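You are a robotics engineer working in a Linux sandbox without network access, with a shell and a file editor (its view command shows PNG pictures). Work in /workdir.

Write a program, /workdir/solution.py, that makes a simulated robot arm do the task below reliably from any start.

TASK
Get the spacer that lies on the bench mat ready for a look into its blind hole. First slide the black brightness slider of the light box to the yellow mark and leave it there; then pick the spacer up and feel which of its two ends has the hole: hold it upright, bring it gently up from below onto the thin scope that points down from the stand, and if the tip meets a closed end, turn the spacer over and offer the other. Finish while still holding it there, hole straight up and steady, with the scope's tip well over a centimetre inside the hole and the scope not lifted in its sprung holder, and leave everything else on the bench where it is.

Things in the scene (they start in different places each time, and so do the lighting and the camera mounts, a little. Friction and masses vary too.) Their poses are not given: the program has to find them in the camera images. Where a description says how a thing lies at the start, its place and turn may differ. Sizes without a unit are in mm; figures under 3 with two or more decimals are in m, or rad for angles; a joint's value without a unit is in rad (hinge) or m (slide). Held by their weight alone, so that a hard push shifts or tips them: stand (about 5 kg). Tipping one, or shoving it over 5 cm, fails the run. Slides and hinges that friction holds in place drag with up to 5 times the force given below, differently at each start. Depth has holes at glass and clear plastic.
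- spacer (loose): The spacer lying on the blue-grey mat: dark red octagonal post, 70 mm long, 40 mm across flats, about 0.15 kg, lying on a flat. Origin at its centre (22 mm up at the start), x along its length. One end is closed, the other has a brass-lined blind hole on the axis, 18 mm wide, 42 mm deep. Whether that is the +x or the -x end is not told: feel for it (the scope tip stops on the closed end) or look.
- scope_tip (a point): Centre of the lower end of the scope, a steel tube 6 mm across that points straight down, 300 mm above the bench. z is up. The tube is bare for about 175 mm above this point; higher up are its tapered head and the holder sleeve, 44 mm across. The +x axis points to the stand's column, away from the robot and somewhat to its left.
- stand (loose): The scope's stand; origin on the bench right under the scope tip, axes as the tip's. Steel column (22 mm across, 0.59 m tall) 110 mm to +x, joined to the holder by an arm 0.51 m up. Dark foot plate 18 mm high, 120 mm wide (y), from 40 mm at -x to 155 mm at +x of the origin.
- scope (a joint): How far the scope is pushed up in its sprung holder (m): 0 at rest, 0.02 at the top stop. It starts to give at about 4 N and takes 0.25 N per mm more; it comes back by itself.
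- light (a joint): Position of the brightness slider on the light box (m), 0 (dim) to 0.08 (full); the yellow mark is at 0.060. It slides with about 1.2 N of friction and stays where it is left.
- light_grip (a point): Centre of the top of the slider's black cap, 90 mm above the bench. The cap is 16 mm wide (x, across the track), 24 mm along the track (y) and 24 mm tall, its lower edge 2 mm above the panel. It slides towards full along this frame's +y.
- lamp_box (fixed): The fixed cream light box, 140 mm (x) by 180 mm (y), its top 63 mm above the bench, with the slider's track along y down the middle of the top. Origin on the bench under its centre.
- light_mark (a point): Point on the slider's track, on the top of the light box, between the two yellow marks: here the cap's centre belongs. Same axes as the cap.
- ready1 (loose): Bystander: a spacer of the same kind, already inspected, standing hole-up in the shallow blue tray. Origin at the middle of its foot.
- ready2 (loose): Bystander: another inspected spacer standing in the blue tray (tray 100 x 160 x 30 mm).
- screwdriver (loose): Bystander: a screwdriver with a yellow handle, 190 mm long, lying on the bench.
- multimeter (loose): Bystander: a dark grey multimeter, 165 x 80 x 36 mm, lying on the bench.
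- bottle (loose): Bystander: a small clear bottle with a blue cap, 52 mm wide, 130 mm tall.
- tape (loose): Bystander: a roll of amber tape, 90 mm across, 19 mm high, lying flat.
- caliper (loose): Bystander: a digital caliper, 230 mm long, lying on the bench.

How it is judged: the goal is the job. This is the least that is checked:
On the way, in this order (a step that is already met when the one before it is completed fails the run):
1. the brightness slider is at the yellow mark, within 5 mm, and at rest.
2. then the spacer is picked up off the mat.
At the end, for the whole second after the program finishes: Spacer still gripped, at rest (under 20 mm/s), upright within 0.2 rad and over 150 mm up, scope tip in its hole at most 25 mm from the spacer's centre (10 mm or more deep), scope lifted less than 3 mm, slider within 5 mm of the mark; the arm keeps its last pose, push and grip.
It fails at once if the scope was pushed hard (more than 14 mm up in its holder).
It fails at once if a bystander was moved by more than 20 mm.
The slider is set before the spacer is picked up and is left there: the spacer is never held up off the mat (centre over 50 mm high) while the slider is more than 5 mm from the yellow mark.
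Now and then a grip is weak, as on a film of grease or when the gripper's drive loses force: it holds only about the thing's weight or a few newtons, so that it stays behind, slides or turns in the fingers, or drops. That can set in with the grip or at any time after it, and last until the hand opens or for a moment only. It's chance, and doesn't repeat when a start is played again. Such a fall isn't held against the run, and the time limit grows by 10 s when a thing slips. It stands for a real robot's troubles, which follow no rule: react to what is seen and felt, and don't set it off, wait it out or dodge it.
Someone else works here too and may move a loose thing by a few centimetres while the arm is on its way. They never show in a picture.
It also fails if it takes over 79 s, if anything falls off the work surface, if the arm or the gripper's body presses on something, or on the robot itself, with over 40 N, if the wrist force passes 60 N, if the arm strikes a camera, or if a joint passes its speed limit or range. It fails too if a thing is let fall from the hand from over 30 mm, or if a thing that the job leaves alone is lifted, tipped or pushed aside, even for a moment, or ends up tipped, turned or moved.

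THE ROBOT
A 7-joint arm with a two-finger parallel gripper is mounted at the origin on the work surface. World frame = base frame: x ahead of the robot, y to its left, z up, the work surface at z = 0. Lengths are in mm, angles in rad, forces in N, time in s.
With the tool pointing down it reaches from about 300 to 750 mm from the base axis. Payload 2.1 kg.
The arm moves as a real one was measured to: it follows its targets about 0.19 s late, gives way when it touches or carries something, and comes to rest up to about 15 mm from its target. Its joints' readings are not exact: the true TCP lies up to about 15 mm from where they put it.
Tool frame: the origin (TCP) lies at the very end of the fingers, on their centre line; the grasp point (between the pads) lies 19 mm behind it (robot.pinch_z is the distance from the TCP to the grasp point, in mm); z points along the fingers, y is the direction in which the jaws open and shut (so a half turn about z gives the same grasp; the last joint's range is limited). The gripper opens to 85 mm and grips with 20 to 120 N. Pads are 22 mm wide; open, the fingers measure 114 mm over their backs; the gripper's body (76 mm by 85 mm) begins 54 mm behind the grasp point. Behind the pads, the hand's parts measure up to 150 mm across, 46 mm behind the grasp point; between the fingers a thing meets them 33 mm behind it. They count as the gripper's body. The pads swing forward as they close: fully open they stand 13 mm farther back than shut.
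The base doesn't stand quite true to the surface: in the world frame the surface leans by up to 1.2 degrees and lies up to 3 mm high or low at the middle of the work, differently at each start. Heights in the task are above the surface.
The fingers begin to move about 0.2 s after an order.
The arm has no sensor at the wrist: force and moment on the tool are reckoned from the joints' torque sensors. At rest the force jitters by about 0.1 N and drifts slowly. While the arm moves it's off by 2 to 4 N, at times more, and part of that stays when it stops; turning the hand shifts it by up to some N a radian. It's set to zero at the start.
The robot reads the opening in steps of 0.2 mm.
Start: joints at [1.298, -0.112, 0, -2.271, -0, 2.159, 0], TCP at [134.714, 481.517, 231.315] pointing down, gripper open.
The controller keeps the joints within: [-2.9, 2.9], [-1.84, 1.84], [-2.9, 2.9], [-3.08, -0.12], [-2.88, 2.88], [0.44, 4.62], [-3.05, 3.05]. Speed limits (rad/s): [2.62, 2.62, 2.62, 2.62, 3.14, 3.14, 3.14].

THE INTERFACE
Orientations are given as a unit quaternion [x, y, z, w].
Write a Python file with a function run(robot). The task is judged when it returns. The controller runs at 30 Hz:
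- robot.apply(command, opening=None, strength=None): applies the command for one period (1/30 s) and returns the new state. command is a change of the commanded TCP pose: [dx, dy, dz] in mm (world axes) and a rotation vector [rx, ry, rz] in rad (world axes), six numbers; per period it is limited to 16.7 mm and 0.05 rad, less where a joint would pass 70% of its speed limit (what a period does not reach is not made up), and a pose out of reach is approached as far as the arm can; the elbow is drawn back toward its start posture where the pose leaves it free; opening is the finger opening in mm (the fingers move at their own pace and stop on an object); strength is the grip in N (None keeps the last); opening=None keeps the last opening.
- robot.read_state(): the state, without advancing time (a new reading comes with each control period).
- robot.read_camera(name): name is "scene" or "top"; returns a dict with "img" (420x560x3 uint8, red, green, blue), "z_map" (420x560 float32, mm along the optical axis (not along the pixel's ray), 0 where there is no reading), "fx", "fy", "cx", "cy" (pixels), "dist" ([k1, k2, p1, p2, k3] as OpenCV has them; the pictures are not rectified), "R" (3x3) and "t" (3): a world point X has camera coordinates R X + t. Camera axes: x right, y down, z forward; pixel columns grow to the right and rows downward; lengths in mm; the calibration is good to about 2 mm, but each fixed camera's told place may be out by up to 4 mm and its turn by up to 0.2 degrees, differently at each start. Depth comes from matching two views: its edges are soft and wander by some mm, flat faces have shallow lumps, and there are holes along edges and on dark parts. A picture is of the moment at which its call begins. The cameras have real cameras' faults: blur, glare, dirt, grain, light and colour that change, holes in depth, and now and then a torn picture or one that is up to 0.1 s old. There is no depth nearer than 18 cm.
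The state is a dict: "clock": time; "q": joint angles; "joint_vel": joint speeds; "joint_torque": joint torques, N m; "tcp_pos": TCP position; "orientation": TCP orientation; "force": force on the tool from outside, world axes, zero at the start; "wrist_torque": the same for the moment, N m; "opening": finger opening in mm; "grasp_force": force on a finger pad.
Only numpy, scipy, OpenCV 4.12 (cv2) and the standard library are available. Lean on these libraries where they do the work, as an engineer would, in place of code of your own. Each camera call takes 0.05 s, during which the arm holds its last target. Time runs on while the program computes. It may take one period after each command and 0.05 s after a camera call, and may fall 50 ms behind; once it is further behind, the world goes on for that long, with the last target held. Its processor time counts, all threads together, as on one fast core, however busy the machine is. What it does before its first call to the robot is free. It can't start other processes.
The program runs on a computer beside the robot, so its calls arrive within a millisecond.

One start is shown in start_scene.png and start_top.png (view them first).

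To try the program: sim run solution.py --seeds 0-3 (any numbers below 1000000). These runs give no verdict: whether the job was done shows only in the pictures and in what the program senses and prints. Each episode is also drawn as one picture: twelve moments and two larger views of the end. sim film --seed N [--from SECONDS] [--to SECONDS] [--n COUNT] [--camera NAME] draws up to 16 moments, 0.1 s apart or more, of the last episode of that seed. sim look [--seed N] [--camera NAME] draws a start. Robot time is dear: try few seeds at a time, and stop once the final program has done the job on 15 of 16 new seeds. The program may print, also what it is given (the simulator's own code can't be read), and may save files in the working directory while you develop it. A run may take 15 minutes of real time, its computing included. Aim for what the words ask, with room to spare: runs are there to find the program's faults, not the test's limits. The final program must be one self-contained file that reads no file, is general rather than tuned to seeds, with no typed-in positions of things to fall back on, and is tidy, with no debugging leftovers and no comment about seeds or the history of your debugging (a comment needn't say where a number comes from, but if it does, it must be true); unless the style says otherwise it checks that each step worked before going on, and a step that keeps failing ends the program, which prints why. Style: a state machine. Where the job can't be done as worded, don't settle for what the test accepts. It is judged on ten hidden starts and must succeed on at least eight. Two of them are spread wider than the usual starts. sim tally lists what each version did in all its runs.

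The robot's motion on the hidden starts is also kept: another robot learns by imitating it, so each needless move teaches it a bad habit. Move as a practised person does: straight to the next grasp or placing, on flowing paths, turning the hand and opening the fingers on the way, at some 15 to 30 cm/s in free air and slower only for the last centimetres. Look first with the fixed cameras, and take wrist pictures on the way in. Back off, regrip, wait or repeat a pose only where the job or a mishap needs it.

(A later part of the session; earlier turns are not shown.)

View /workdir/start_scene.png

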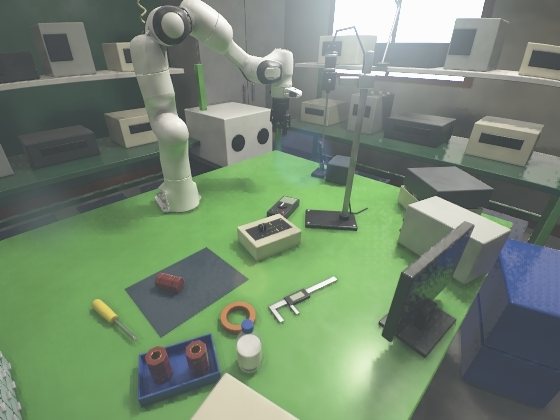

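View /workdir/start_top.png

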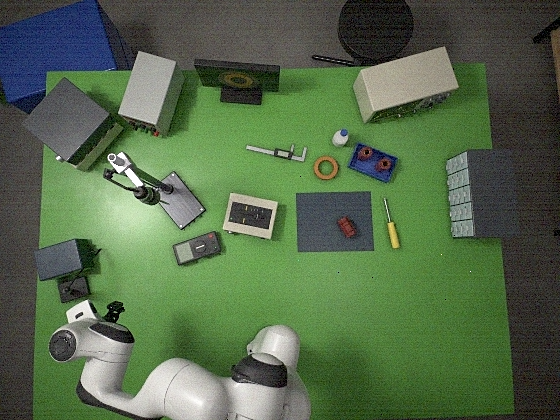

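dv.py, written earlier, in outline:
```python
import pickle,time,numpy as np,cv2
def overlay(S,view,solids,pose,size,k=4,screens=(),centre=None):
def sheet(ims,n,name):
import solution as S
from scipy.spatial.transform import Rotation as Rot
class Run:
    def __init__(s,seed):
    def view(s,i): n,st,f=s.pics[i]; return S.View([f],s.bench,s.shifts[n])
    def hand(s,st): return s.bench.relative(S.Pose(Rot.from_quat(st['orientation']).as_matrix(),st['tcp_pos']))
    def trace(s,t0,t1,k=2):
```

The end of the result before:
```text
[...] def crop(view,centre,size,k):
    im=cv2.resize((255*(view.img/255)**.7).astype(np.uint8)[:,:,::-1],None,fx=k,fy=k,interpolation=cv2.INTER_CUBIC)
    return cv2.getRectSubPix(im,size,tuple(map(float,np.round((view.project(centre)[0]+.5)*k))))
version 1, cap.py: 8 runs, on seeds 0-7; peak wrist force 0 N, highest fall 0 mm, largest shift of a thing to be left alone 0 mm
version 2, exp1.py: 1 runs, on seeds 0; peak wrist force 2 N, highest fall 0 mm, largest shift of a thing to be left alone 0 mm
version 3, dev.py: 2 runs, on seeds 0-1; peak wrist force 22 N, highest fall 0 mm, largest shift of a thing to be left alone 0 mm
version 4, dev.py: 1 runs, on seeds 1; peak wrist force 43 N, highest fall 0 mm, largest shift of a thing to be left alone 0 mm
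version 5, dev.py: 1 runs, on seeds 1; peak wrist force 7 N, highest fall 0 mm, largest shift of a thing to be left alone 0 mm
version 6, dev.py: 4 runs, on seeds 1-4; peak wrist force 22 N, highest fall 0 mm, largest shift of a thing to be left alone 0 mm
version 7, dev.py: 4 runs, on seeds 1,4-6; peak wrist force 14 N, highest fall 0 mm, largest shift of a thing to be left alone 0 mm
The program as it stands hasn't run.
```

```bash
cd /workdir && cat -n solution.py | sed -n 810,824p;  cat -n solution.py | sed -n 1100,1400p
```

```bash
cd /workdir && cat data/out.txt; ls data pics | head -80
```

```text
   810	class Job:
   811	    """The state machine: each state is a method that returns the next state."""
   812	
   813	    SAG = np.array([-8.0, 5.0, -8.0])  # usual offset of a downward hand: away from the base, round it, upward
   814	    SLIDER_OPENING, SLIDER_TOLERANCE = 64.0, 3.5
   815	    GRIP_DEPTH = 15.0  # of the spacer's axis behind the TCP
   816	    HOVER = 62.0  # of the hand above its grasp on the spacer
   817	    STANDOFF = 36.0  # of the spacer below the tip while aiming
   818	    DEPTH, LEAST_DEPTH = 24.0, 17.0  # of the tip in the hole
   819	
   820	    def __init__(self, robot):
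   821	        self.robot, self.arm = robot, None
   822	        self.tries = Counter()
   823	        self.bench, self.shifts = WORLD, {"top": (0, 0), "scene": (0, 0)}
   824	        self.box = self.stand = self.spacer = None
  1100	
  1101	    def descend(self):
  1102	        arm = self.arm
  1103	        grasp, hover = self.plan_grasp()
  1104	        arm.move(hover)
  1105	        arm.play(until=0.3)
  1106	        arm.wait(lambda: arm.state["opening"] > 70, 1.0)
  1107	        arm.move(grasp, 1.2)
  1108	        arm.play(until=0.85)
  1109	        moved = self.follow_spacer(self.look("scene"))
  1110	        if moved is None:
  1111	            self.retry("the spacer was lost from sight")
  1112	            arm.halt()
  1113	            arm.move(hover)
  1114	            return self.search
  1115	        if moved > 9:
  1116	            self.retry("the spacer has moved")
  1117	            arm.halt()
  1118	            return self.descend
  1119	        if not arm.play(stop=arm.feel(-Z, 7.0)):
  1120	            arm.give_way()
  1121	            if arm.pose.p[2] > grasp[2] + 10:
  1122	                self.retry("the fingers met something above the grasp")
  1123	                arm.move(hover)
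  1124	                return self.search
  1125	        return self.pick
  1126	
  1127	    def pick(self):
  1128	        arm = self.arm
  1129	        arm.grip(0, 70)
  1130	        arm.wait(lambda: arm.state["opening"] < SPACER_WIDTH + 20, 1.0)
  1131	        arm.servo = False
  1132	        arm.wait(arm.fingers_still, 1.5)
  1133	        arm.servo = True
  1134	        if abs(arm.state["opening"] - SPACER_WIDTH) > 4.5:
  1135	            self.retry("the grip on the spacer failed")
  1136	            arm.grip(85)
  1137	            arm.wait(lambda: arm.state["opening"] > 70, 1.2)
  1138	            arm.move_by(-self.HOVER * arm.pose.R[:, 2])
  1139	            return self.search
  1140	        arm.loaded = True
  1141	        self.in_hand = arm.pose.relative(self.spacer)
  1142	        if np.linalg.norm(arm.goal[3:5]) < 0.05:
  1143	            return self.carry
  1144	        arm.move_by(-self.HOVER * arm.pose.R[:, 2] * (1, 1, 0) + 50 * Z)
  1145	        arm.play(until=0.3)
  1146	        return self.put_back
  1147	
  1148	    def carry(self):
  1149	        arm = self.arm
  1150	        arm.offset = np.zeros(3)
  1151	        goal = self.offering(self.up)
  1152	        arm.move_by(0.7 * (goal[2] - arm.goal[2]) * Z, 1.25)
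  1153	        arm.move(goal, delay=0.35, bow=20 * towards(heading_of(goal[:3] + self.spacer.p)))
  1154	        return self.aim
  1155	
  1156	    # ------------------------------------------------------------ the scope
  1157	    def aim(self):
  1158	        self.arm.settle(0.5)
  1159	        if self.sight_tip() is None:
  1160	            return self.lost_sight(self.aim)
  1161	        if self.badly_held():
  1162	            self.retry("the spacer has shifted in the fingers")
  1163	            return self.put_back
  1164	        return self.offer
  1165	
  1166	    def lost_sight(self, state):
  1167	        if self.retry("the spacer was not seen under the scope", 5) % 2:
  1168	            return state
  1169	        if best_fit(loose_spacers([self.look("top"), self.look("scene")], self.screens(), self.others), 0.7) is None:
  1170	            return state
  1171	        self.arm.loaded = False
  1172	        return self.back_off
  1173	
  1174	    def offer(self):
  1175	        """Bring the spacer up onto the scope, feeling for the tip."""
  1176	        arm = self.arm
  1177	        miss = self.tries["the tip missed the hole"]
  1178	        at_tip = self.at_tip + 3.5 * towards(2.1 * miss) * (miss > 1)
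  1179	        near = np.r_[at_tip[:2], max(at_tip[2] - 8, arm.goal[2]), arm.goal[3:]]
  1180	        home = np.r_[at_tip + Z * (9 if self.top_end < 0 else self.DEPTH), arm.goal[3:]]
  1181	        slowly = 0.5 + (home[2] - near[2]) / 23
  1182	        arm.move(near, 0.3 + np.linalg.norm((near - arm.goal)[:3]) / 40)
  1183	        arm.move(home, slowly, delay=max(arm.time_left - 0.3, 0))
  1184	        free = arm.play(until=slowly - 0.45, stop=arm.feel(Z, 4.5))
  1185	        if free and np.linalg.norm(arm.miss()[:2]) > 3:
  1186	            arm.halt()
  1187	            arm.move(np.r_[at_tip[:2], arm.goal[2:]], 0.3)
  1188	            arm.wait(lambda: np.linalg.norm(arm.miss()[:2]) < 2, 1.5)
  1189	            arm.move(home, slowly)
  1190	        touch = arm.feel(Z, 2.6)
  1191	        if free and arm.play(stop=touch) and not arm.wait(touch, 0.2):
  1192	            return self.confirm
  1193	        if self.top_end >= 0 and arm.pose.p[2] > at_tip[2] + 7:  # a rub inside the hole
  1194	            arm.give_way()
  1195	            arm.move_by(-3 * Z, 0.3)
  1196	            return self.confirm
  1197	        return self.stopped
  1198	
  1199	    def stopped(self):
  1200	        """The tip did not go in: turn the spacer over, unless its hole was plainly on top."""
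  1201	        self.lower_from_tip()
  1202	        if self.top_end > 0 and self.retry("the tip missed the hole", 5) % 3:
  1203	            return self.aim
  1204	        self.retry("the tip met a closed end", 4)
  1205	        return self.turn_over
  1206	
  1207	    def turn_over(self):
  1208	        arm = self.arm
  1209	        arm.play(until=0.55)
  1210	        self.up = -self.up
  1211	        arm.move(np.r_[arm.goal[:5], arm.goal[5] + np.pi * self.up])
  1212	        return self.aim
  1213	
  1214	    def confirm(self):
  1215	        arm, before, top_end = self.arm, self.in_hand, self.top_end
  1216	        arm.settle()
  1217	        way = self.sight_tip()
  1218	        if way is None:
  1219	            return self.lost_sight(self.confirm)
  1220	        if self.badly_held():
  1221	            self.retry("the spacer has shifted in the fingers")
  1222	            return self.put_back
  1223	        depth, aside = -way[2], np.linalg.norm(way[:2])
  1224	        if depth < 4 or aside > 7:
  1225	            self.top_end = top_end
  1226	            return self.stopped
  1227	        self.top_end = 1
  1228	        if depth < self.LEAST_DEPTH or abs(self.in_hand.p[0] - before.p[0]) > 4.5:
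  1229	            self.retry("the tip is not steadily deep in the hole", 4)
  1230	            return self.offer
  1231	        arm.step()
  1232	        print(f"done: the tip is {depth:.0f} mm deep in the hole and {aside:.1f} mm off its axis; "
  1233	              f"the slider is {self.cap - MARK_Y:+.1f} mm from the mark")
  1234	        return None
  1235	
  1236	    # ------------------------------------------------------------ after a slip
  1237	    def put_back(self):
  1238	        """Set a badly held spacer down on the mat, to take it afresh."""
  1239	        arm = self.arm
  1240	        self.leave_scope()
  1241	        arm.play(until=0.4)
  1242	        arm.offset = self.hand_offset
  1243	        tip, height = self.turn_in_hand(), LYING_HEIGHT
  1244	        if abs(tip) > 0.95:  # too far turned to be laid down
  1245	            tip, height = tip - np.copysign(np.pi / 2, tip), LYING_HEIGHT + SPACER_HALF - SPACER_WIDTH / 2
  1246	        heading = heading_of(self.home) + 1.6 - np.pi * (tip < 0)  # the fingers lean to the left
  1247	        if abs(tip) < 0.3:
  1248	            heading = min(turns_of(heading, self.home), key=lambda h: abs(h - arm.goal[5]))
  1249	        place = posture(np.r_[self.home[:2], height], heading, tip, heading)
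  1250	        place = shifted(place, -pose_of(place).R @ (self.in_hand.p * (1, 0, 1)))
  1251	        self.travel(shifted(place, 45 * Z), rise=60)
  1252	        arm.play(until=0.1)
  1253	        arm.move(shifted(place, 15 * Z), 0.7)
  1254	        arm.move(shifted(place, -25 * Z), 2.0, delay=0.4)
  1255	        arm.play(until=2.0)
  1256	        if arm.play(stop=arm.feel(-Z, 4.0)):
  1257	            raise Failure("the mat was not felt under the spacer")
  1258	        arm.give_way()
  1259	        arm.loaded = False
  1260	        arm.grip(85)
  1261	        arm.wait(lambda: arm.state["opening"] > 65, 1.5)
  1262	        arm.move_by(-self.HOVER * arm.pose.R[:, 2] + 30 * abs(tip) * Z)
  1263	        self.hole = np.zeros(3)
  1264	        return self.search
  1265	
  1266	    def back_off(self):
  1267	        """The spacer has left the fingers: stop, open them, and get clear of where it may be."""
  1268	        arm = self.arm
  1269	        arm.halt()
  1270	        arm.grip(85)
  1271	        self.leave_scope()
  1272	        low = self.spacer.p[2] - self.GRIP_DEPTH + self.HOVER - self.hand_offset[2] - arm.goal[2]
  1273	        if low > 0:
  1274	            arm.move_by(low * Z)
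  1275	        else:
  1276	            self.hole = np.zeros(3)
  1277	        return self.search
  1278	
  1279	    def search(self):
  1280	        """Find the loose spacer, at rest, and the slider; draw the arm back if it is in the way."""
  1281	        arm, last = self.arm, None
  1282	        arm.settle(0.3)
  1283	        self.cap_evidence = []
  1284	        for _ in range(12):
  1285	            views = [self.look("top"), self.look("scene")]
  1286	            spacer = best_fit(loose_spacers(views, self.screens(), self.others), 0.6)
  1287	            spacer = spacer or best_fit(loose_spacers(views[1:], self.screens(), self.others), 0.6)
  1288	            if spacer is None and last is None:
  1289	                break
  1290	            if spacer is not None and last is not None and np.linalg.norm(spacer.p - last.p) < 3:
  1291	                for view in views:
  1292	                    self.note_cap(view)
  1293	                if self.cap is None:
  1294	                    break
  1295	                self.spacer = spacer
  1296	                self.note_hole(views[1], self.screens())
  1297	                return self.reach_slider if self.slider_off(margin=1.5) else self.reach_spacer
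  1298	            last = spacer
  1299	            arm.wait(lambda: False, 0.1)
  1300	        attempt = self.retry("the spacer or the slider is out of sight", 3)
  1301	        bearing = heading_of(self.home) - 0.7 * (attempt % 2) + 0.2
  1302	        self.travel(posture(330 * towards(bearing) + 220 * Z, np.clip(arm.goal[5], bearing - 2, bearing + 2)))
  1303	        return self.search
  1304	
  1305	
  1306	def run(robot):
  1307	    Job(robot).run()
```

```text
seed 1: ran (19.82 s, 0.12 s of it while the program computed)
  peaks (forces smoothed over 0.04 s; joint_speed as a share of its limit): {'wrist_N': 8.52, 'joint_speed': 0.56}
  printed:
      0.0 s  survey
      0.4 s  reach_slider
      4.8 s  grip_cap
      5.7 s  slide
      7.6 s  reach_spacer
      9.2 s  descend
     10.7 s  pick
     11.3 s  carry
     11.3 s  aim
          way [-1.3 -1.9 36.6] in hand [  3.1  -2.2 -11.2] turn -0.01 top 1.0 off [-12.3   1.9 -13.4]
     15.7 s  offer
     18.4 s  confirm
          way [  2.    1.1 -22.2] in hand [  3.2  -2.6 -11.5] turn -0.00 top 1.0 off [-12.3   1.9 -13.4]
    done: the tip is 22 mm deep in the hole and 2.3 mm off its axis; the slider is +1.8 mm from the mark
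    rec 545112
seed 4: ran (21.42 s, 0.15 s of it while the program computed)
  peaks (forces smoothed over 0.04 s; joint_speed as a share of its limit): {'wrist_N': 14.12, 'joint_speed': 0.5}
  printed:
      0.0 s  survey
      0.5 s  reach_slider
      5.4 s  grip_cap
      6.3 s  slide
      8.6 s  reach_spacer
     10.3 s  descend
     11.8 s  pick
     12.4 s  carry
     12.4 s  aim
          way [ 0.7 -6.5 40.7] in hand [ 0.9 -3.9 -7. ] turn -0.00 top 1.0 off [-15.    6.7 -10.3]
     16.3 s  offer
     20.0 s  confirm
          way [  0.6   1.3 -21.9] in hand [ 0.4 -3.6 -6.7] turn 0.00 top 1.0 off [-15.    6.7 -10.3]
    done: the tip is 22 mm deep in the hole and 1.4 mm off its axis; the slider is +0.0 mm from the mark
    rec 553209
seed 5: ran (23.61 s, 0.14 s of it while the program computed)
  peaks (forces smoothed over 0.04 s; joint_speed as a share of its limit): {'wrist_N': 10.89, 'joint_speed': 0.34}
  printed:
      0.0 s  survey
      0.4 s  reach_slider
      5.3 s  grip_cap
      6.3 s  slide
      8.4 s  reach_spacer
      9.9 s  descend
     11.3 s  pick
     12.0 s  carry
     12.0 s  aim
          way [ 1.7 -3.  47.9] in hand [  7.4   3.  -10.4] turn -0.01 top 1.0 off [-11.4   7.  -10.6]
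     15.5 s  offer
     17.8 s  stopped
             the tip missed the hole
     17.8 s  aim
          way [ 0.3  2.8 39.6] in hand [  5.6   3.1 -11.6] turn -0.01 top 1.0 off [-11.4   7.  -10.6]
     19.2 s  offer
     22.2 s  confirm
          way [ -0.1  -0.3 -22.9] in hand [  5.7   2.5 -10.4] turn -0.01 top 1.0 off [-11.4   7.  -10.6]
    done: the tip is 23 mm deep in the hole and 0.3 mm off its axis; the slider is -0.7 mm from the mark
    rec 535373
seed 6: ran (19.88 s, 0.12 s of it while the program computed)
  peaks (forces smoothed over 0.04 s; joint_speed as a share of its limit): {'wrist_N': 11.99, 'joint_speed': 0.37}
  printed:
      0.0 s  survey
      0.4 s  reach_slider
      4.7 s  grip_cap
      5.6 s  slide
      7.4 s  reach_spacer
      9.1 s  descend
     10.6 s  pick
     11.2 s  carry
     11.2 s  aim
          way [-1.1  0.6 46.1] in hand [  4.8   0.  -13.1] turn -0.01 top 1.0 off [-11.2   3.  -11.6]
     14.8 s  offer
     18.4 s  confirm
          way [  0.    0.8 -21.3] in hand [  5.7  -0.6 -12.3] turn -0.01 top 1.0 off [-11.2   3.  -11.6]
    done: the tip is 21 mm deep in the hole and 0.8 mm off its axis; the slider is +0.7 mm from the mark
    rec 548235
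seed 1 drawn, picture: /workdir/pics/film_21_1.png
seed 4 drawn, picture: /workdir/pics/film_21_4.png
seed 5 drawn, picture: /workdir/pics/film_21_5.png
seed 6 drawn, picture: /workdir/pics/film_21_6.png
4 run
data:
cap0.pkl
cap1.pkl
cap2.pkl
cap3.pkl
cap4.pkl
cap5.pkl
cap6.pkl
cap7.pkl
exp1.pkl
out.txt
s0.pkl
s1.pkl
s2.pkl
s3.pkl
s4.pkl
s5.pkl
s6.pkl
s901.pkl

pics:
a.png
all_scene.png
all_top.png
b.png
film_11_0.png
film_11_1.png
film_12_1.png
film_13_1.png
film_17_1.png
film_17_2.png
film_17_3.png
film_17_4.png
film_21_1.png
film_21_4.png
film_21_5.png
film_21_6.png
film_9_0.png
part_0_1.png
z_scene.png
z_top.png
```

```bash
cd /workdir && python3 -c "
from dv import *
for s,a,b in ((5,15.3,22.5),(1,15.5,19),(4,16.2,20.2)):
    print(s); Run(s).trace(a,b,3)
"
```

View /workdir/pics/film_21_5.png

```text
5
15.38 [481.8 275.2 223.5] e [1.1 2.  4. ] [ 1.4 -0.7 -0.7] tr [ 5.2 -1.   4.3] F [  0.5  -8.8 -10.3] 38.6 72
15.57 [481.9 275.8 223.6] e [0.8 3.2 4.3] [ 1.2 -0.7 -0.6] tr [ 5.2 -0.1  5.2] F [  0.7  -9.  -10.3] 38.6 72
15.68 [482.1 275.9 224.1] e [0.7 3.3 4. ] [ 1.2 -0.6 -0.6] tr [5.3 0.6 6. ] F [  0.5  -9.3 -10.2] 38.6 72
15.78 [482.4 276.1 225.1] e [0.4 3.2 3.4] [ 1.  -0.6 -0.5] tr [5.2 1.2 6.6] F [  0.6  -9.2 -10.3] 38.6 72
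15.88 [482.9 276.3 226.4] e [-0.   2.8  3.2] [ 0.8 -0.5 -0.5] tr [5.1 1.6 7.1] F [  0.3  -8.3 -10.1] 38.6 72
15.97 [483.4 276.6 227.9] e [-0.5  2.1  4.1] [ 0.6 -0.4 -0.4] tr [5.  1.7 7.9] F [  0.2  -8.8 -10.2] 38.6 72
16.07 [483.9 276.7 230.4] e [-0.8  1.3  5.5] [ 0.5 -0.2 -0.4] tr [4.8 1.6 8.8] F [  0.   -8.8 -10.7] 38.6 72
16.18 [484.7 276.7 234.6] e [-1.5  0.5  6.2] [ 0.5  0.2 -0.4] tr [4.5 1.4 9.5] F [  0.4  -9.7 -11.3] 38.6 72
16.27 [485.9 276.7 240.2] e [-2.4 -0.4  5.6] [ 0.5  0.7 -0.4] tr [4.1 1.1 9.8] F [  1.4  -9.2 -11.1] 38.6 72
16.38 [487.1 276.6 246.7] e [-3.5 -1.2  4. ] [ 0.4  1.  -0.4] tr [3.6 0.8 9.6] F [  1.4  -9.8 -11.5] 38.6 72
16.48 [488.2 276.4 253.1] e [-4.6 -2.   2.1] [ 0.2  1.2 -0.4] tr [2.9 0.5 9.3] F [  2.8 -10.3 -10. ] 38.6 72
16.57 [488.9 275.5 258.4] e [-5.4 -2.1  0.5] [ 0.1  1.2 -0.4] tr [2.2 0.3 8.9] F [ 3.1 -9.1 -9.7] 38.6 72
16.68 [488.9 274.4 261.9] e [-5.5 -1.6 -0.5] [-0.   1.3 -0.3] tr [1.4 0.2 8.5] F [ 2.  -8.2 -9.4] 38.6 72
16.77 [488.3 273.5 263.8] e [-5.  -1.  -0.8] [-0.1  1.2 -0.2] tr [0.7 0.3 8.4] F [ 1.5 -9.6 -8.8] 38.6 72
16.88 [487.4 272.9 264.4] e [-4.2 -0.4 -0.3] [-0.1  1.1 -0.1] tr [0.1 0.4 8.5] F [ 0.8 -9.3 -8.5] 38.6 72
16.98 [486.7 272.4 265. ] e [-3.4  0.   0.5] [-0.1  0.9 -0.1] tr [-0.3  0.5  8.8] F [ 1.  -9.2 -8.6] 38.6 72
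17.07 [486.1 272.3 265.6] e [-2.8  0.3  0.8] [-0.2  0.8 -0. ] tr [-0.7  0.6  8.9] F [ 0.6 -9.5 -8.8] 38.6 72
17.18 [485.4 272.3 265.4] e [-2.1  0.3  1.2] [-0.2  0.7 -0.1] tr [-1.   0.6  9.2] F [ 0.8 -9.3 -8.4] 38.6 72
17.27 [484.7 272.5 264.8] e [-1.4  0.2  1.9] [-0.2  0.6 -0.1] tr [-1.1  0.5  9.7] F [ 1.  -8.9 -9. ] 38.6 72
17.38 [484.4 272.5 264.6] e [-1.   0.1  2.4] [-0.2  0.5 -0.1] tr [-1.1  0.5 10.3] F [ 0.9 -8.7 -9.1] 38.6 72
17.48 [484.4 272.5 265.1] e [-0.9  0.1  2.2] [-0.2  0.4 -0.1] tr [-1.2  0.5 10.8] F [ 0.7 -8.7 -9.6] 38.6 72
17.57 [484.6 272.5 266.7] e [-1.   0.1  1.4] [-0.3  0.3 -0.1] tr [-1.4  0.5 10.8] F [ 1.  -9.1 -9.9] 38.6 72
17.68 [484.7 272.6 268.9] e [-1.2  0.   0. ] [-0.4  0.3 -0.1] tr [-1.6  0.5 10.5] F [  0.5  -8.6 -10.6] 38.6 72
17.77 [484.6 272.6 271.4] e [-1.2 -0.  -1.3] [-0.4  0.3 -0.1] tr [-1.8  0.5 10. ] F [  0.9  -9.1 -10.8] 38.6 72
17.88 [484.4 272.7 273.7] e [0. 0. 0.] [-0.5  0.3 -0.1] tr [-1.6  0.5 10.1] F [  0.8  -9.2 -11.3] 38.6 72
17.98 [484.1 272.7 275.5] e [ 0.3 -0.  -2.1] [-0.6  0.4 -0.2] tr [-1.5  0.5  9.2] F [  1.5  -8.8 -10.6] 38.6 72
18.07 [483.5 272.6 274.8] e [ 0.7  0.  -2.8] [-0.5  0.4 -0.2] tr [-1.4  0.5  8.5] F [  1.4  -9.5 -11.2] 38.6 72
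18.18 [482.1 272.3 272.3] e [ 1.9  0.3 -3.6] [-0.5  0.1 -0.1] tr [-0.9  0.6  7.9] F [ 0.4 -9.2 -9.9] 38.6 72
18.27 [481.2 271.9 267.4] e [ 3.   0.7 -5.2] [-0.5 -0.4 -0.1] tr [-0.4  0.7  7.2] F [ 0.7 -9.4 -8.8] 38.6 72
18.38 [480.2 271.5 259.3] e [ 3.9  1.  -5.9] [-0.4 -0.8 -0. ] tr [-0.   0.8  6.8] F [ 1.  -8.2 -9.4] 38.6 72
18.48 [478.7 271.1 248.6] e [ 5.2  1.4 -4.4] [-0.1 -1.   0. ] tr [0.5 1.  7.1] F [  1.3  -8.9 -10.1] 38.6 72
18.57 [477.  270.8 237.4] e [ 7.   1.8 -1.3] [ 0.3 -1.3  0.1] tr [1.3 1.2 7.9] F [ 0.9 -8.7 -8.8] 38.6 72
18.68 [476.6 271.  228.8] e [7.9 1.8 2.2] [ 0.5 -1.5  0.1] tr [2.1 1.3 9. ] F [-0.5 -9.5 -9.3] 38.6 72
18.77 [477.6 271.2 225. ] e [7.4 1.6 4.3] [ 0.6 -1.6  0.1] tr [ 3.   1.4 10.2] F [ 0.6 -9.5 -9.7] 38.6 72
18.88 [479.5 271.4 225.4] e [5.6 1.3 3.9] [ 0.6 -1.6  0. ] tr [ 3.7  1.6 10.9] F [ 0.8 -9.7 -9.6] 38.6 72
18.98 [481.7 271.6 227.5] e [3.5 1.2 1.6] [ 0.5 -1.3  0. ] tr [ 3.9  1.7 10.6] F [ 0.6 -9.4 -8.9] 38.6 72
19.07 [483.1 271.8 229.1] e [ 1.7  1.  -0.4] [ 0.5 -1.   0. ] tr [ 3.9  1.8 10.1] F [ 0.3 -9.5 -8.9] 38.6 72
19.27 [483.3 272.  229.9] e [ 1.1  0.8 -1.3] [ 0.4 -0.9 -0. ] tr [3.9 1.9 9.6] F [-0.3 -9.1 -8.7] 38.6 72
19.38 [483.3 272.1 230. ] e [ 1.1  0.7 -1.7] [ 0.4 -0.6 -0. ] tr [4.1 2.  9.2] F [ 0.3 -9.  -9. ] 38.6 72
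19.48 [483.3 272.2 230.2] e [ 1.2  0.6 -1.7] [ 0.4 -0.6 -0.1] tr [4.3 2.  8.8] F [ 0.6 -9.6 -8.8] 38.6 72
19.57 [483.3 272.5 230.7] e [ 1.2  0.4 -1.3] [ 0.4 -0.5 -0.1] tr [4.5 2.  8.7] F [ 0.8 -9.5 -8.5] 38.6 72
19.68 [483.6 273.1 231.6] e [ 0.9  0.  -0.1] [ 0.3 -0.4 -0.1] tr [4.5 1.9 9. ] F [ 1.1 -9.4 -8.5] 38.6 72
19.77 [484.3 273.9 233. ] e [ 0.3 -0.6  2.1] [ 0.3 -0.3 -0.2] tr [4.4 1.7 9.8] F [ 1.9 -9.2 -8.2] 38.6 72
19.88 [484.9 274.6 235.9] e [-0.5 -1.   3.9] [ 0.3  0.  -0.3] tr [ 4.1  1.5 10.6] F [ 0.7 -9.5 -9.2] 38.6 72
19.98 [485.6 275.  240.5] e [-1.2 -1.3  4.3] [ 0.3  0.5 -0.3] tr [ 3.9  1.3 11.1] F [ 1.1 -9.5 -9.6] 38.6 72
20.07 [486.5 275.4 246.5] e [-2.1 -1.4  3.4] [ 0.2  0.9 -0.4] tr [ 3.5  1.2 11.1] F [ 0.4 -9.2 -9.8] 38.6 72
20.18 [487.5 275.6 253. ] e [-3.2 -1.4  1.5] [ 0.   1.1 -0.4] tr [ 2.9  1.1 10.7] F [ 1.3 -8.4 -8.9] 38.6 72
20.27 [488.3 275.6 258.7] e [-4.2 -1.2 -0.7] [-0.1  1.3 -0.5] tr [ 2.2  1.1 10. ] F [ 1.1 -9.4 -9.3] 38.6 72
20.38 [488.3 275.6 262.6] e [-4.6 -1.1 -2.3] [-0.3  1.4 -0.5] tr [1.5 1.  9.3] F [ 0.5 -9.3 -9.5] 38.6 72
20.48 [487.4 275.6 264.1] e [-4.  -1.  -2.7] [-0.3  1.4 -0.5] tr [0.9 0.9 8.7] F [ 1.  -9.5 -9.7] 38.6 72
20.57 [486.2 275.5 264.3] e [-2.8 -0.9 -1.8] [-0.4  1.2 -0.5] tr [0.7 0.8 8.6] F [ 1.8 -9.4 -9.8] 38.6 72
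20.68 [485.3 275.4 264.7] e [-1.8 -0.8 -0.5] [-0.4  1.1 -0.5] tr [0.6 0.7 8.9] F [  1.4  -9.8 -10. ] 38.6 72
20.77 [484.9 275.4 266.3] e [-1.3 -0.7  0.3] [-0.5  0.9 -0.5] tr [0.6 0.7 9.1] F [ 1.4 -9.8 -9.5] 38.6 72
20.88 [484.9 275.4 269.1] e [-1.2 -0.7  0.1] [-0.6  0.8 -0.5] tr [0.5 0.6 9.1] F [  0.9 -10.3  -9.4] 38.6 72
20.98 [485.2 275.1 272.3] e [-1.4 -0.5 -0.4] [-0.7  0.7 -0.5] tr [0.3 0.6 8.9] F [ 0.6 -9.9 -9.1] 38.6 72
21.07 [485.3 274.9 275.3] e [-1.6 -0.2 -0.9] [-0.7  0.7 -0.4] tr [0.  0.7 8.7] F [  1.8 -10.4  -9.6] 38.6 72
21.18 [485.2 275.  278. ] e [-1.5 -0.2 -1. ] [-0.6  0.6 -0.4] tr [-0.1  0.7  8.6] F [  2.  -10.5  -9.1] 38.6 72
21.27 [484.9 275.2 280.6] e [-1.3 -0.4 -1. ] [-0.5  0.5 -0.4] tr [-0.2  0.6  8.5] F [  2.4 -10.6  -8.4] 38.6 72
21.38 [484.7 275.3 283.2] e [-1.  -0.6 -0.8] [-0.5  0.5 -0.4] tr [-0.2  0.6  8.5] F [ 2.4 -9.7 -8.8] 38.6 72
21.48 [484.6 275.3 285.8] e [-0.9 -0.6 -0.7] [-0.4  0.4 -0.3] tr [-0.3  0.5  8.4] F [ 2.8 -9.4 -8.8] 38.6 72
21.57 [484.6 275.2 288.4] e [-0.9 -0.5 -0.7] [-0.4  0.4 -0.3] tr [-0.4  0.5  8.3] F [ 2.4 -9.6 -9.4] 38.6 72
21.68 [484.6 275.1 290.7] e [-0.9 -0.4 -0.9] [-0.4  0.4 -0.2] tr [-0.5  0.5  8.2] F [ 2.7 -9.6 -9.2] 38.6 72
21.77 [484.5 275.  292.5] e [-0.9 -0.4 -1.1] [-0.3  0.4 -0.2] tr [-0.6  0.5  8. ] F [ 2.1 -9.4 -9.4] 38.6 72
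21.88 [484.2 275.  293.5] e [-0.6 -0.4 -1.1] [-0.3  0.4 -0.2] tr [-0.6  0.5  7.8] F [ 2.4 -9.2 -9.9] 38.6 72
21.98 [483.9 275.  293.5] e [-0.3 -0.3 -0.7] [-0.3  0.3 -0.2] tr [-0.5  0.5  7.8] F [ 2.4 -9.1 -9.7] 38.6 72
22.07 [483.5 274.9 292.8] e [ 0.1 -0.3  0.2] [-0.3  0.3 -0.2] tr [-0.4  0.5  8.1] F [ 2.5 -9.3 -9.6] 38.6 72
22.18 [483.2 274.8 292.4] e [ 0.5 -0.1  0.8] [-0.2  0.2 -0.1] tr [-0.3  0.5  8.4] F [ 2.3 -8.9 -9.9] 38.6 72
1
15.55 [446.1 355.6 227.4] e [-2.4  2.4  3.7] [ 1.3 -0.3 -0.7] tr [ 3.5 -0.1  4.4] F [ 0.5 -0.4 -9.2] 38.6 72
15.75 [446.3 356.  228.1] e [-2.9  2.9  3.1] [ 1.1 -0.1 -0.6] tr [2.9 0.6 5. ] F [-0.2 -0.4 -9.2] 38.6 72
15.85 [446.5 356.1 228.8] e [-3.1  2.9  2.7] [ 1.  -0.1 -0.6] tr [2.2 1.1 5.4] F [-0.4 -0.4 -9.5] 38.6 72
15.95 [446.8 356.5 229.9] e [-3.3  2.5  2.4] [ 0.8 -0.  -0.5] tr [1.5 1.5 5.8] F [-0.9 -0.4 -9.5] 38.6 72
16.05 [447.  356.8 231.1] e [-3.4  1.7  3.1] [ 0.6 -0.  -0.5] tr [1.  1.6 6.4] F [-1.4 -0.3 -9.2] 38.6 72
16.15 [447.2 356.9 232.9] e [-3.4  0.9  4.7] [ 0.4  0.1 -0.5] tr [0.6 1.4 7.3] F [-0.8 -1.  -9.6] 38.6 72
16.25 [447.3 356.8 236.1] e [-3.4  0.1  5.8] [ 0.4  0.4 -0.5] tr [0.3 1.2 8.1] F [-1.2 -0.2 -8.9] 38.6 72
16.35 [447.5 356.2 240.6] e [-3.3 -0.3  5.8] [ 0.4  0.8 -0.4] tr [0.  1.1 8.7] F [-0.7 -0.4 -9.2] 38.6 72
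16.45 [447.8 355.3 245.8] e [-3.4 -0.2  4.9] [ 0.4  1.1 -0.4] tr [-0.3  1.1  8.9] F [-0.1 -0.2 -8.6] 38.6 72
16.55 [447.9 354.5 250.9] e [-3.4 -0.   3.1] [ 0.3  1.3 -0.3] tr [-0.6  1.2  8.8] F [-0.5  0.2 -8.2] 38.6 72
16.65 [447.4 354.2 254.6] e [-3.  -0.   1.3] [ 0.2  1.3 -0.3] tr [-1.   1.2  8.5] F [-0.6  0.7 -7.9] 38.6 72
16.75 [446.4 354.5 256.6] e [-2.  -0.3  0.4] [ 0.2  1.3 -0.3] tr [-1.1  1.1  8.3] F [-1.1  0.4 -7.6] 38.6 72
16.85 [445.6 354.7 257.6] e [-1.  -0.7  0.7] [ 0.2  1.2 -0.4] tr [-1.   0.9  8.4] F [-0.9  0.5 -8. ] 38.6 72
16.95 [445.2 354.8 258.8] e [-0.5 -0.9  1.4] [ 0.1  1.  -0.4] tr [-0.9  0.8  8.8] F [-1.2  0.2 -8.5] 38.6 72
17.05 [445.4 354.7 260.9] e [-0.5 -0.8  1.8] [ 0.1  0.9 -0.4] tr [-0.9  0.7  9.1] F [-0.8  0.1 -7.9] 38.6 72
17.15 [445.6 354.6 263.9] e [-0.8 -0.7  1.6] [-0.   0.7 -0.4] tr [-1.1  0.7  9.3] F [-0.9  0.9 -8. ] 38.6 72
17.25 [445.7 354.5 267.4] e [-0.9 -0.6  0.9] [-0.2  0.7 -0.4] tr [-1.2  0.6  9.2] F [-0.7  1.1 -8.1] 38.6 72
17.35 [445.5 354.6 270.8] e [-0.8 -0.6  0. ] [-0.3  0.6 -0.5] tr [-1.3  0.6  9. ] F [ 0.1  0.6 -9.1] 38.6 72
17.45 [445.1 354.6 274. ] e [-0.5 -0.7 -0.6] [-0.4  0.6 -0.5] tr [-1.2  0.5  8.8] F [-0.   0.8 -8.7] 38.6 72
17.55 [444.8 354.6 277. ] e [-0.1 -0.7 -0.9] [-0.4  0.6 -0.5] tr [-1.1  0.5  8.6] F [-0.1  0.6 -8.7] 38.6 72
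17.65 [444.6 354.5 279.8] e [ 0.1 -0.7 -1.1] [-0.5  0.5 -0.5] tr [-1.   0.4  8.4] F [-0.2  0.5 -9. ] 38.6 72
17.75 [444.6 354.4 282.4] e [ 0.2 -0.6 -1.1] [-0.6  0.5 -0.5] tr [-1.   0.4  8.3] F [ 0.1  1.5 -9.1] 38.6 72
17.85 [444.7 354.4 284.6] e [ 0.1 -0.5 -1. ] [-0.6  0.5 -0.5] tr [-1.   0.4  8.2] F [ 0.4  1.9 -8.4] 38.6 72
17.95 [444.7 354.4 286.5] e [ 0.1 -0.4 -1. ] [-0.5  0.5 -0.5] tr [-1.   0.4  8.1] F [-0.2  1.7 -8.4] 38.6 72
18.05 [444.5 354.4 287.7] e [ 0.2 -0.5 -1.1] [-0.5  0.4 -0.4] tr [-1.   0.3  7.9] F [-0.4  1.5 -8.5] 38.6 72
18.15 [444.2 354.3 288.1] e [ 0.5 -0.4 -0.9] [-0.4  0.4 -0.4] tr [-0.9  0.3  7.8] F [-0.2  1.1 -8.3] 38.6 72
18.25 [443.9 354.2 287.6] e [ 0.8 -0.3 -0.1] [-0.3  0.4 -0.4] tr [-0.7  0.3  8. ] F [ 0.1  0.7 -8.1] 38.6 72
18.35 [443.7 354.  287. ] e [ 1.1 -0.1  0.8] [-0.3  0.3 -0.4] tr [-0.5  0.4  8.3] F [-0.2  0.5 -7.9] 38.6 72
4
16.38 [549.1 362.5 222.7] e [0.7 2.6 4.6] [ 1.4 -0.5 -0.8] tr [5.  0.2 6.1] F [-0.3  0.9 -6.9] 38.0 77
16.48 [549.2 362.8 223.2] e [0.6 2.4 4.1] [ 1.4 -0.4 -0.8] tr [5.1 0.7 6.9] F [-0.1  1.2 -6.1] 38.0 77
16.58 [549.4 363.1 224.2] e [0.4 1.9 3.6] [ 1.2 -0.4 -0.7] tr [5.1 0.9 7.5] F [ 0.5  1.9 -7. ] 38.0 77
16.68 [549.7 363.1 225.6] e [0.1 1.3 3.5] [ 0.9 -0.3 -0.7] tr [5.  1.  8.1] F [ 0.7  1.9 -6.4] 38.0 77
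16.78 [550.5 362.4 227.3] e [-0.4  1.   4.5] [ 0.7 -0.3 -0.6] tr [4.8 1.  8.9] F [ 0.5  1.7 -7. ] 38.0 77
16.88 [551.8 361.  230.4] e [-1.6  1.   5.5] [ 0.5 -0.1 -0.5] tr [4.4 1.1 9.7] F [-0.1  1.3 -7.4] 38.0 77
16.98 [553.5 359.6 235.1] e [-3.2  1.   5.3] [ 0.5  0.3 -0.3] tr [ 3.7  1.1 10.1] F [-0.6  1.4 -6.5] 38.0 77
17.08 [554.9 358.7 241. ] e [-4.8  0.7  3.9] [ 0.4  0.9 -0.2] tr [ 2.8  1.1 10. ] F [ 0.5  3.  -6.2] 38.0 77
17.18 [555.7 357.8 246.7] e [-5.9  0.1  2.2] [ 0.3  1.2 -0.1] tr [2.  0.9 9.7] F [-0.1  1.7 -6.1] 38.0 77
17.28 [555.6 357.  251.3] e [-6.1 -0.3  0.7] [ 0.2  1.4 -0.1] tr [1.3 0.8 9.4] F [ 0.9  1.7 -6.2] 38.0 77
17.38 [554.9 356.6 254.2] e [-5.5 -0.5 -0.2] [ 0.1  1.4 -0. ] tr [0.6 0.7 9.1] F [ 1.5  2.4 -5.9] 38.0 77
17.48 [553.9 356.7 255.6] e [-4.6 -0.8 -0.4] [ 0.   1.4 -0.1] tr [0.  0.5 9. ] F [ 2.   2.2 -6.4] 38.0 77
17.58 [553.1 356.9 256.3] e [-3.7 -1.2  0.2] [-0.   1.2 -0.1] tr [-0.4  0.3  9.2] F [ 2.1  2.8 -6.6] 38.0 77
17.68 [552.4 357.  257. ] e [-3.  -1.4  0.6] [-0.1  1.1 -0.2] tr [-0.8 -0.   9.4] F [ 2.5  2.8 -6.2] 38.0 77
17.78 [551.8 356.8 256.9] e [-2.4 -1.3  1.1] [-0.1  0.9 -0.2] tr [-1.2 -0.2  9.6] F [ 2.5  2.8 -6.4] 38.0 77
17.88 [551.2 356.7 256.2] e [-1.7 -1.2  1.9] [-0.1  0.8 -0.2] tr [-1.4 -0.4 10.2] F [ 2.2  2.8 -6. ] 38.0 77
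17.98 [550.8 356.6 255.7] e [-1.3 -1.1  2.6] [-0.1  0.6 -0.2] tr [-1.5 -0.6 10.9] F [ 2.3  2.9 -6.1] 38.0 77
18.08 [550.6 356.6 256. ] e [-1.  -1.   2.6] [-0.2  0.5 -0.2] tr [-1.6 -0.7 11.5] F [ 2.4  2.5 -6.1] 38.0 77
18.18 [550.6 356.6 257.1] e [-1.  -1.   1.9] [-0.2  0.4 -0.2] tr [-1.7 -0.9 11.7] F [ 2.3  1.9 -6. ] 38.0 77
18.28 [550.7 356.5 258.9] e [-1.  -1.   0.7] [-0.3  0.4 -0.2] tr [-1.9 -1.  11.5] F [ 2.4  1.9 -6.8] 38.0 77
18.38 [550.6 356.5 261.2] e [-1.  -0.9 -0.8] [-0.4  0.4 -0.2] tr [-2.  -1.1 11. ] F [ 3.2  1.3 -6.7] 38.0 77
18.48 [550.5 356.4 263.5] e [-0.9 -0.8 -2. ] [-0.5  0.4 -0.2] tr [-2.1 -1.2 10.4] F [ 2.5  1.8 -6.5] 38.0 77
18.58 [550.2 356.3 265.6] e [-0.7 -0.7 -2.5] [-0.6  0.4 -0.2] tr [-2.2 -1.3  9.8] F [ 2.2  1.2 -6.6] 38.0 77
18.68 [550.  356.2 267.6] e [-0.5 -0.7 -2.5] [-0.6  0.4 -0.2] tr [-2.1 -1.3  9.5] F [ 1.3  1.1 -6.9] 38.0 77
18.78 [549.9 356.1 269.7] e [-0.3 -0.6 -2.3] [-0.7  0.4 -0.2] tr [-2.1 -1.4  9.2] F [ 1.2  1.7 -6.6] 38.0 77
18.88 [550.  356.  271.8] e [-0.3 -0.5 -2.1] [-0.8  0.4 -0.2] tr [-2.1 -1.4  8.9] F [ 1.1  1.7 -6.3] 38.0 77
18.98 [550.3 355.7 274.1] e [-0.6 -0.2 -1.9] [-0.8  0.3 -0.1] tr [-2.2 -1.3  8.7] F [ 1.3  1.4 -6.3] 38.0 77
19.08 [550.6 355.3 276.4] e [-0.9  0.1 -1.8] [-0.8  0.3 -0.1] tr [-2.4 -1.2  8.5] F [ 1.3  1.2 -6.7] 38.0 77
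19.18 [550.9 355.  278.7] e [-1.2  0.5 -1.8] [-0.8  0.3 -0. ] tr [-2.6 -1.1  8.3] F [ 1.3  2.1 -6.9] 38.0 77
19.28 [551.1 354.6 281.1] e [-1.4  0.9 -1.8] [-0.7  0.3  0. ] tr [-2.8 -0.9  8.1] F [ 1.4  1.9 -7.1] 38.0 77
19.38 [551.2 354.2 283.3] e [-1.5  1.3 -1.8] [-0.7  0.3  0.1] tr [-3.1 -0.6  7.8] F [ 1.4  1.5 -6.5] 38.0 77
19.48 [551.  354.2 285.1] e [-1.5  1.4 -1.8] [-0.7  0.3  0.2] tr [-3.2 -0.4  7.5] F [ 1.6  2.  -6.1] 38.0 77
19.58 [550.6 354.6 286.5] e [-1.1  1.1 -1.7] [-0.6  0.3  0.2] tr [-3.3 -0.3  7.3] F [ 1.7  2.7 -6.4] 38.0 77
19.68 [550.  355.2 287. ] e [-0.5  0.6 -1.4] [-0.5  0.3  0.1] tr [-3.2 -0.4  7.1] F [ 1.7  2.8 -6.1] 38.0 77
19.78 [549.5 355.6 286.8] e [ 0.   0.1 -0.8] [-0.4  0.3  0.1] tr [-3.1 -0.5  7.1] F [ 1.2  3.  -6.1] 38.0 77
19.88 [549.2 355.5 286.1] e [ 0.4 -0.   0.2] [-0.4  0.2  0.1] tr [-3.  -0.5  7.4] F [ 1.1  2.9 -5.6] 38.0 77
19.98 [549.1 355.2 285.6] e [0.6 0.2 0.9] [-0.3  0.2  0.1] tr [-2.9 -0.4  7.7] F [ 1.2  3.4 -6.1] 38.0 77
```

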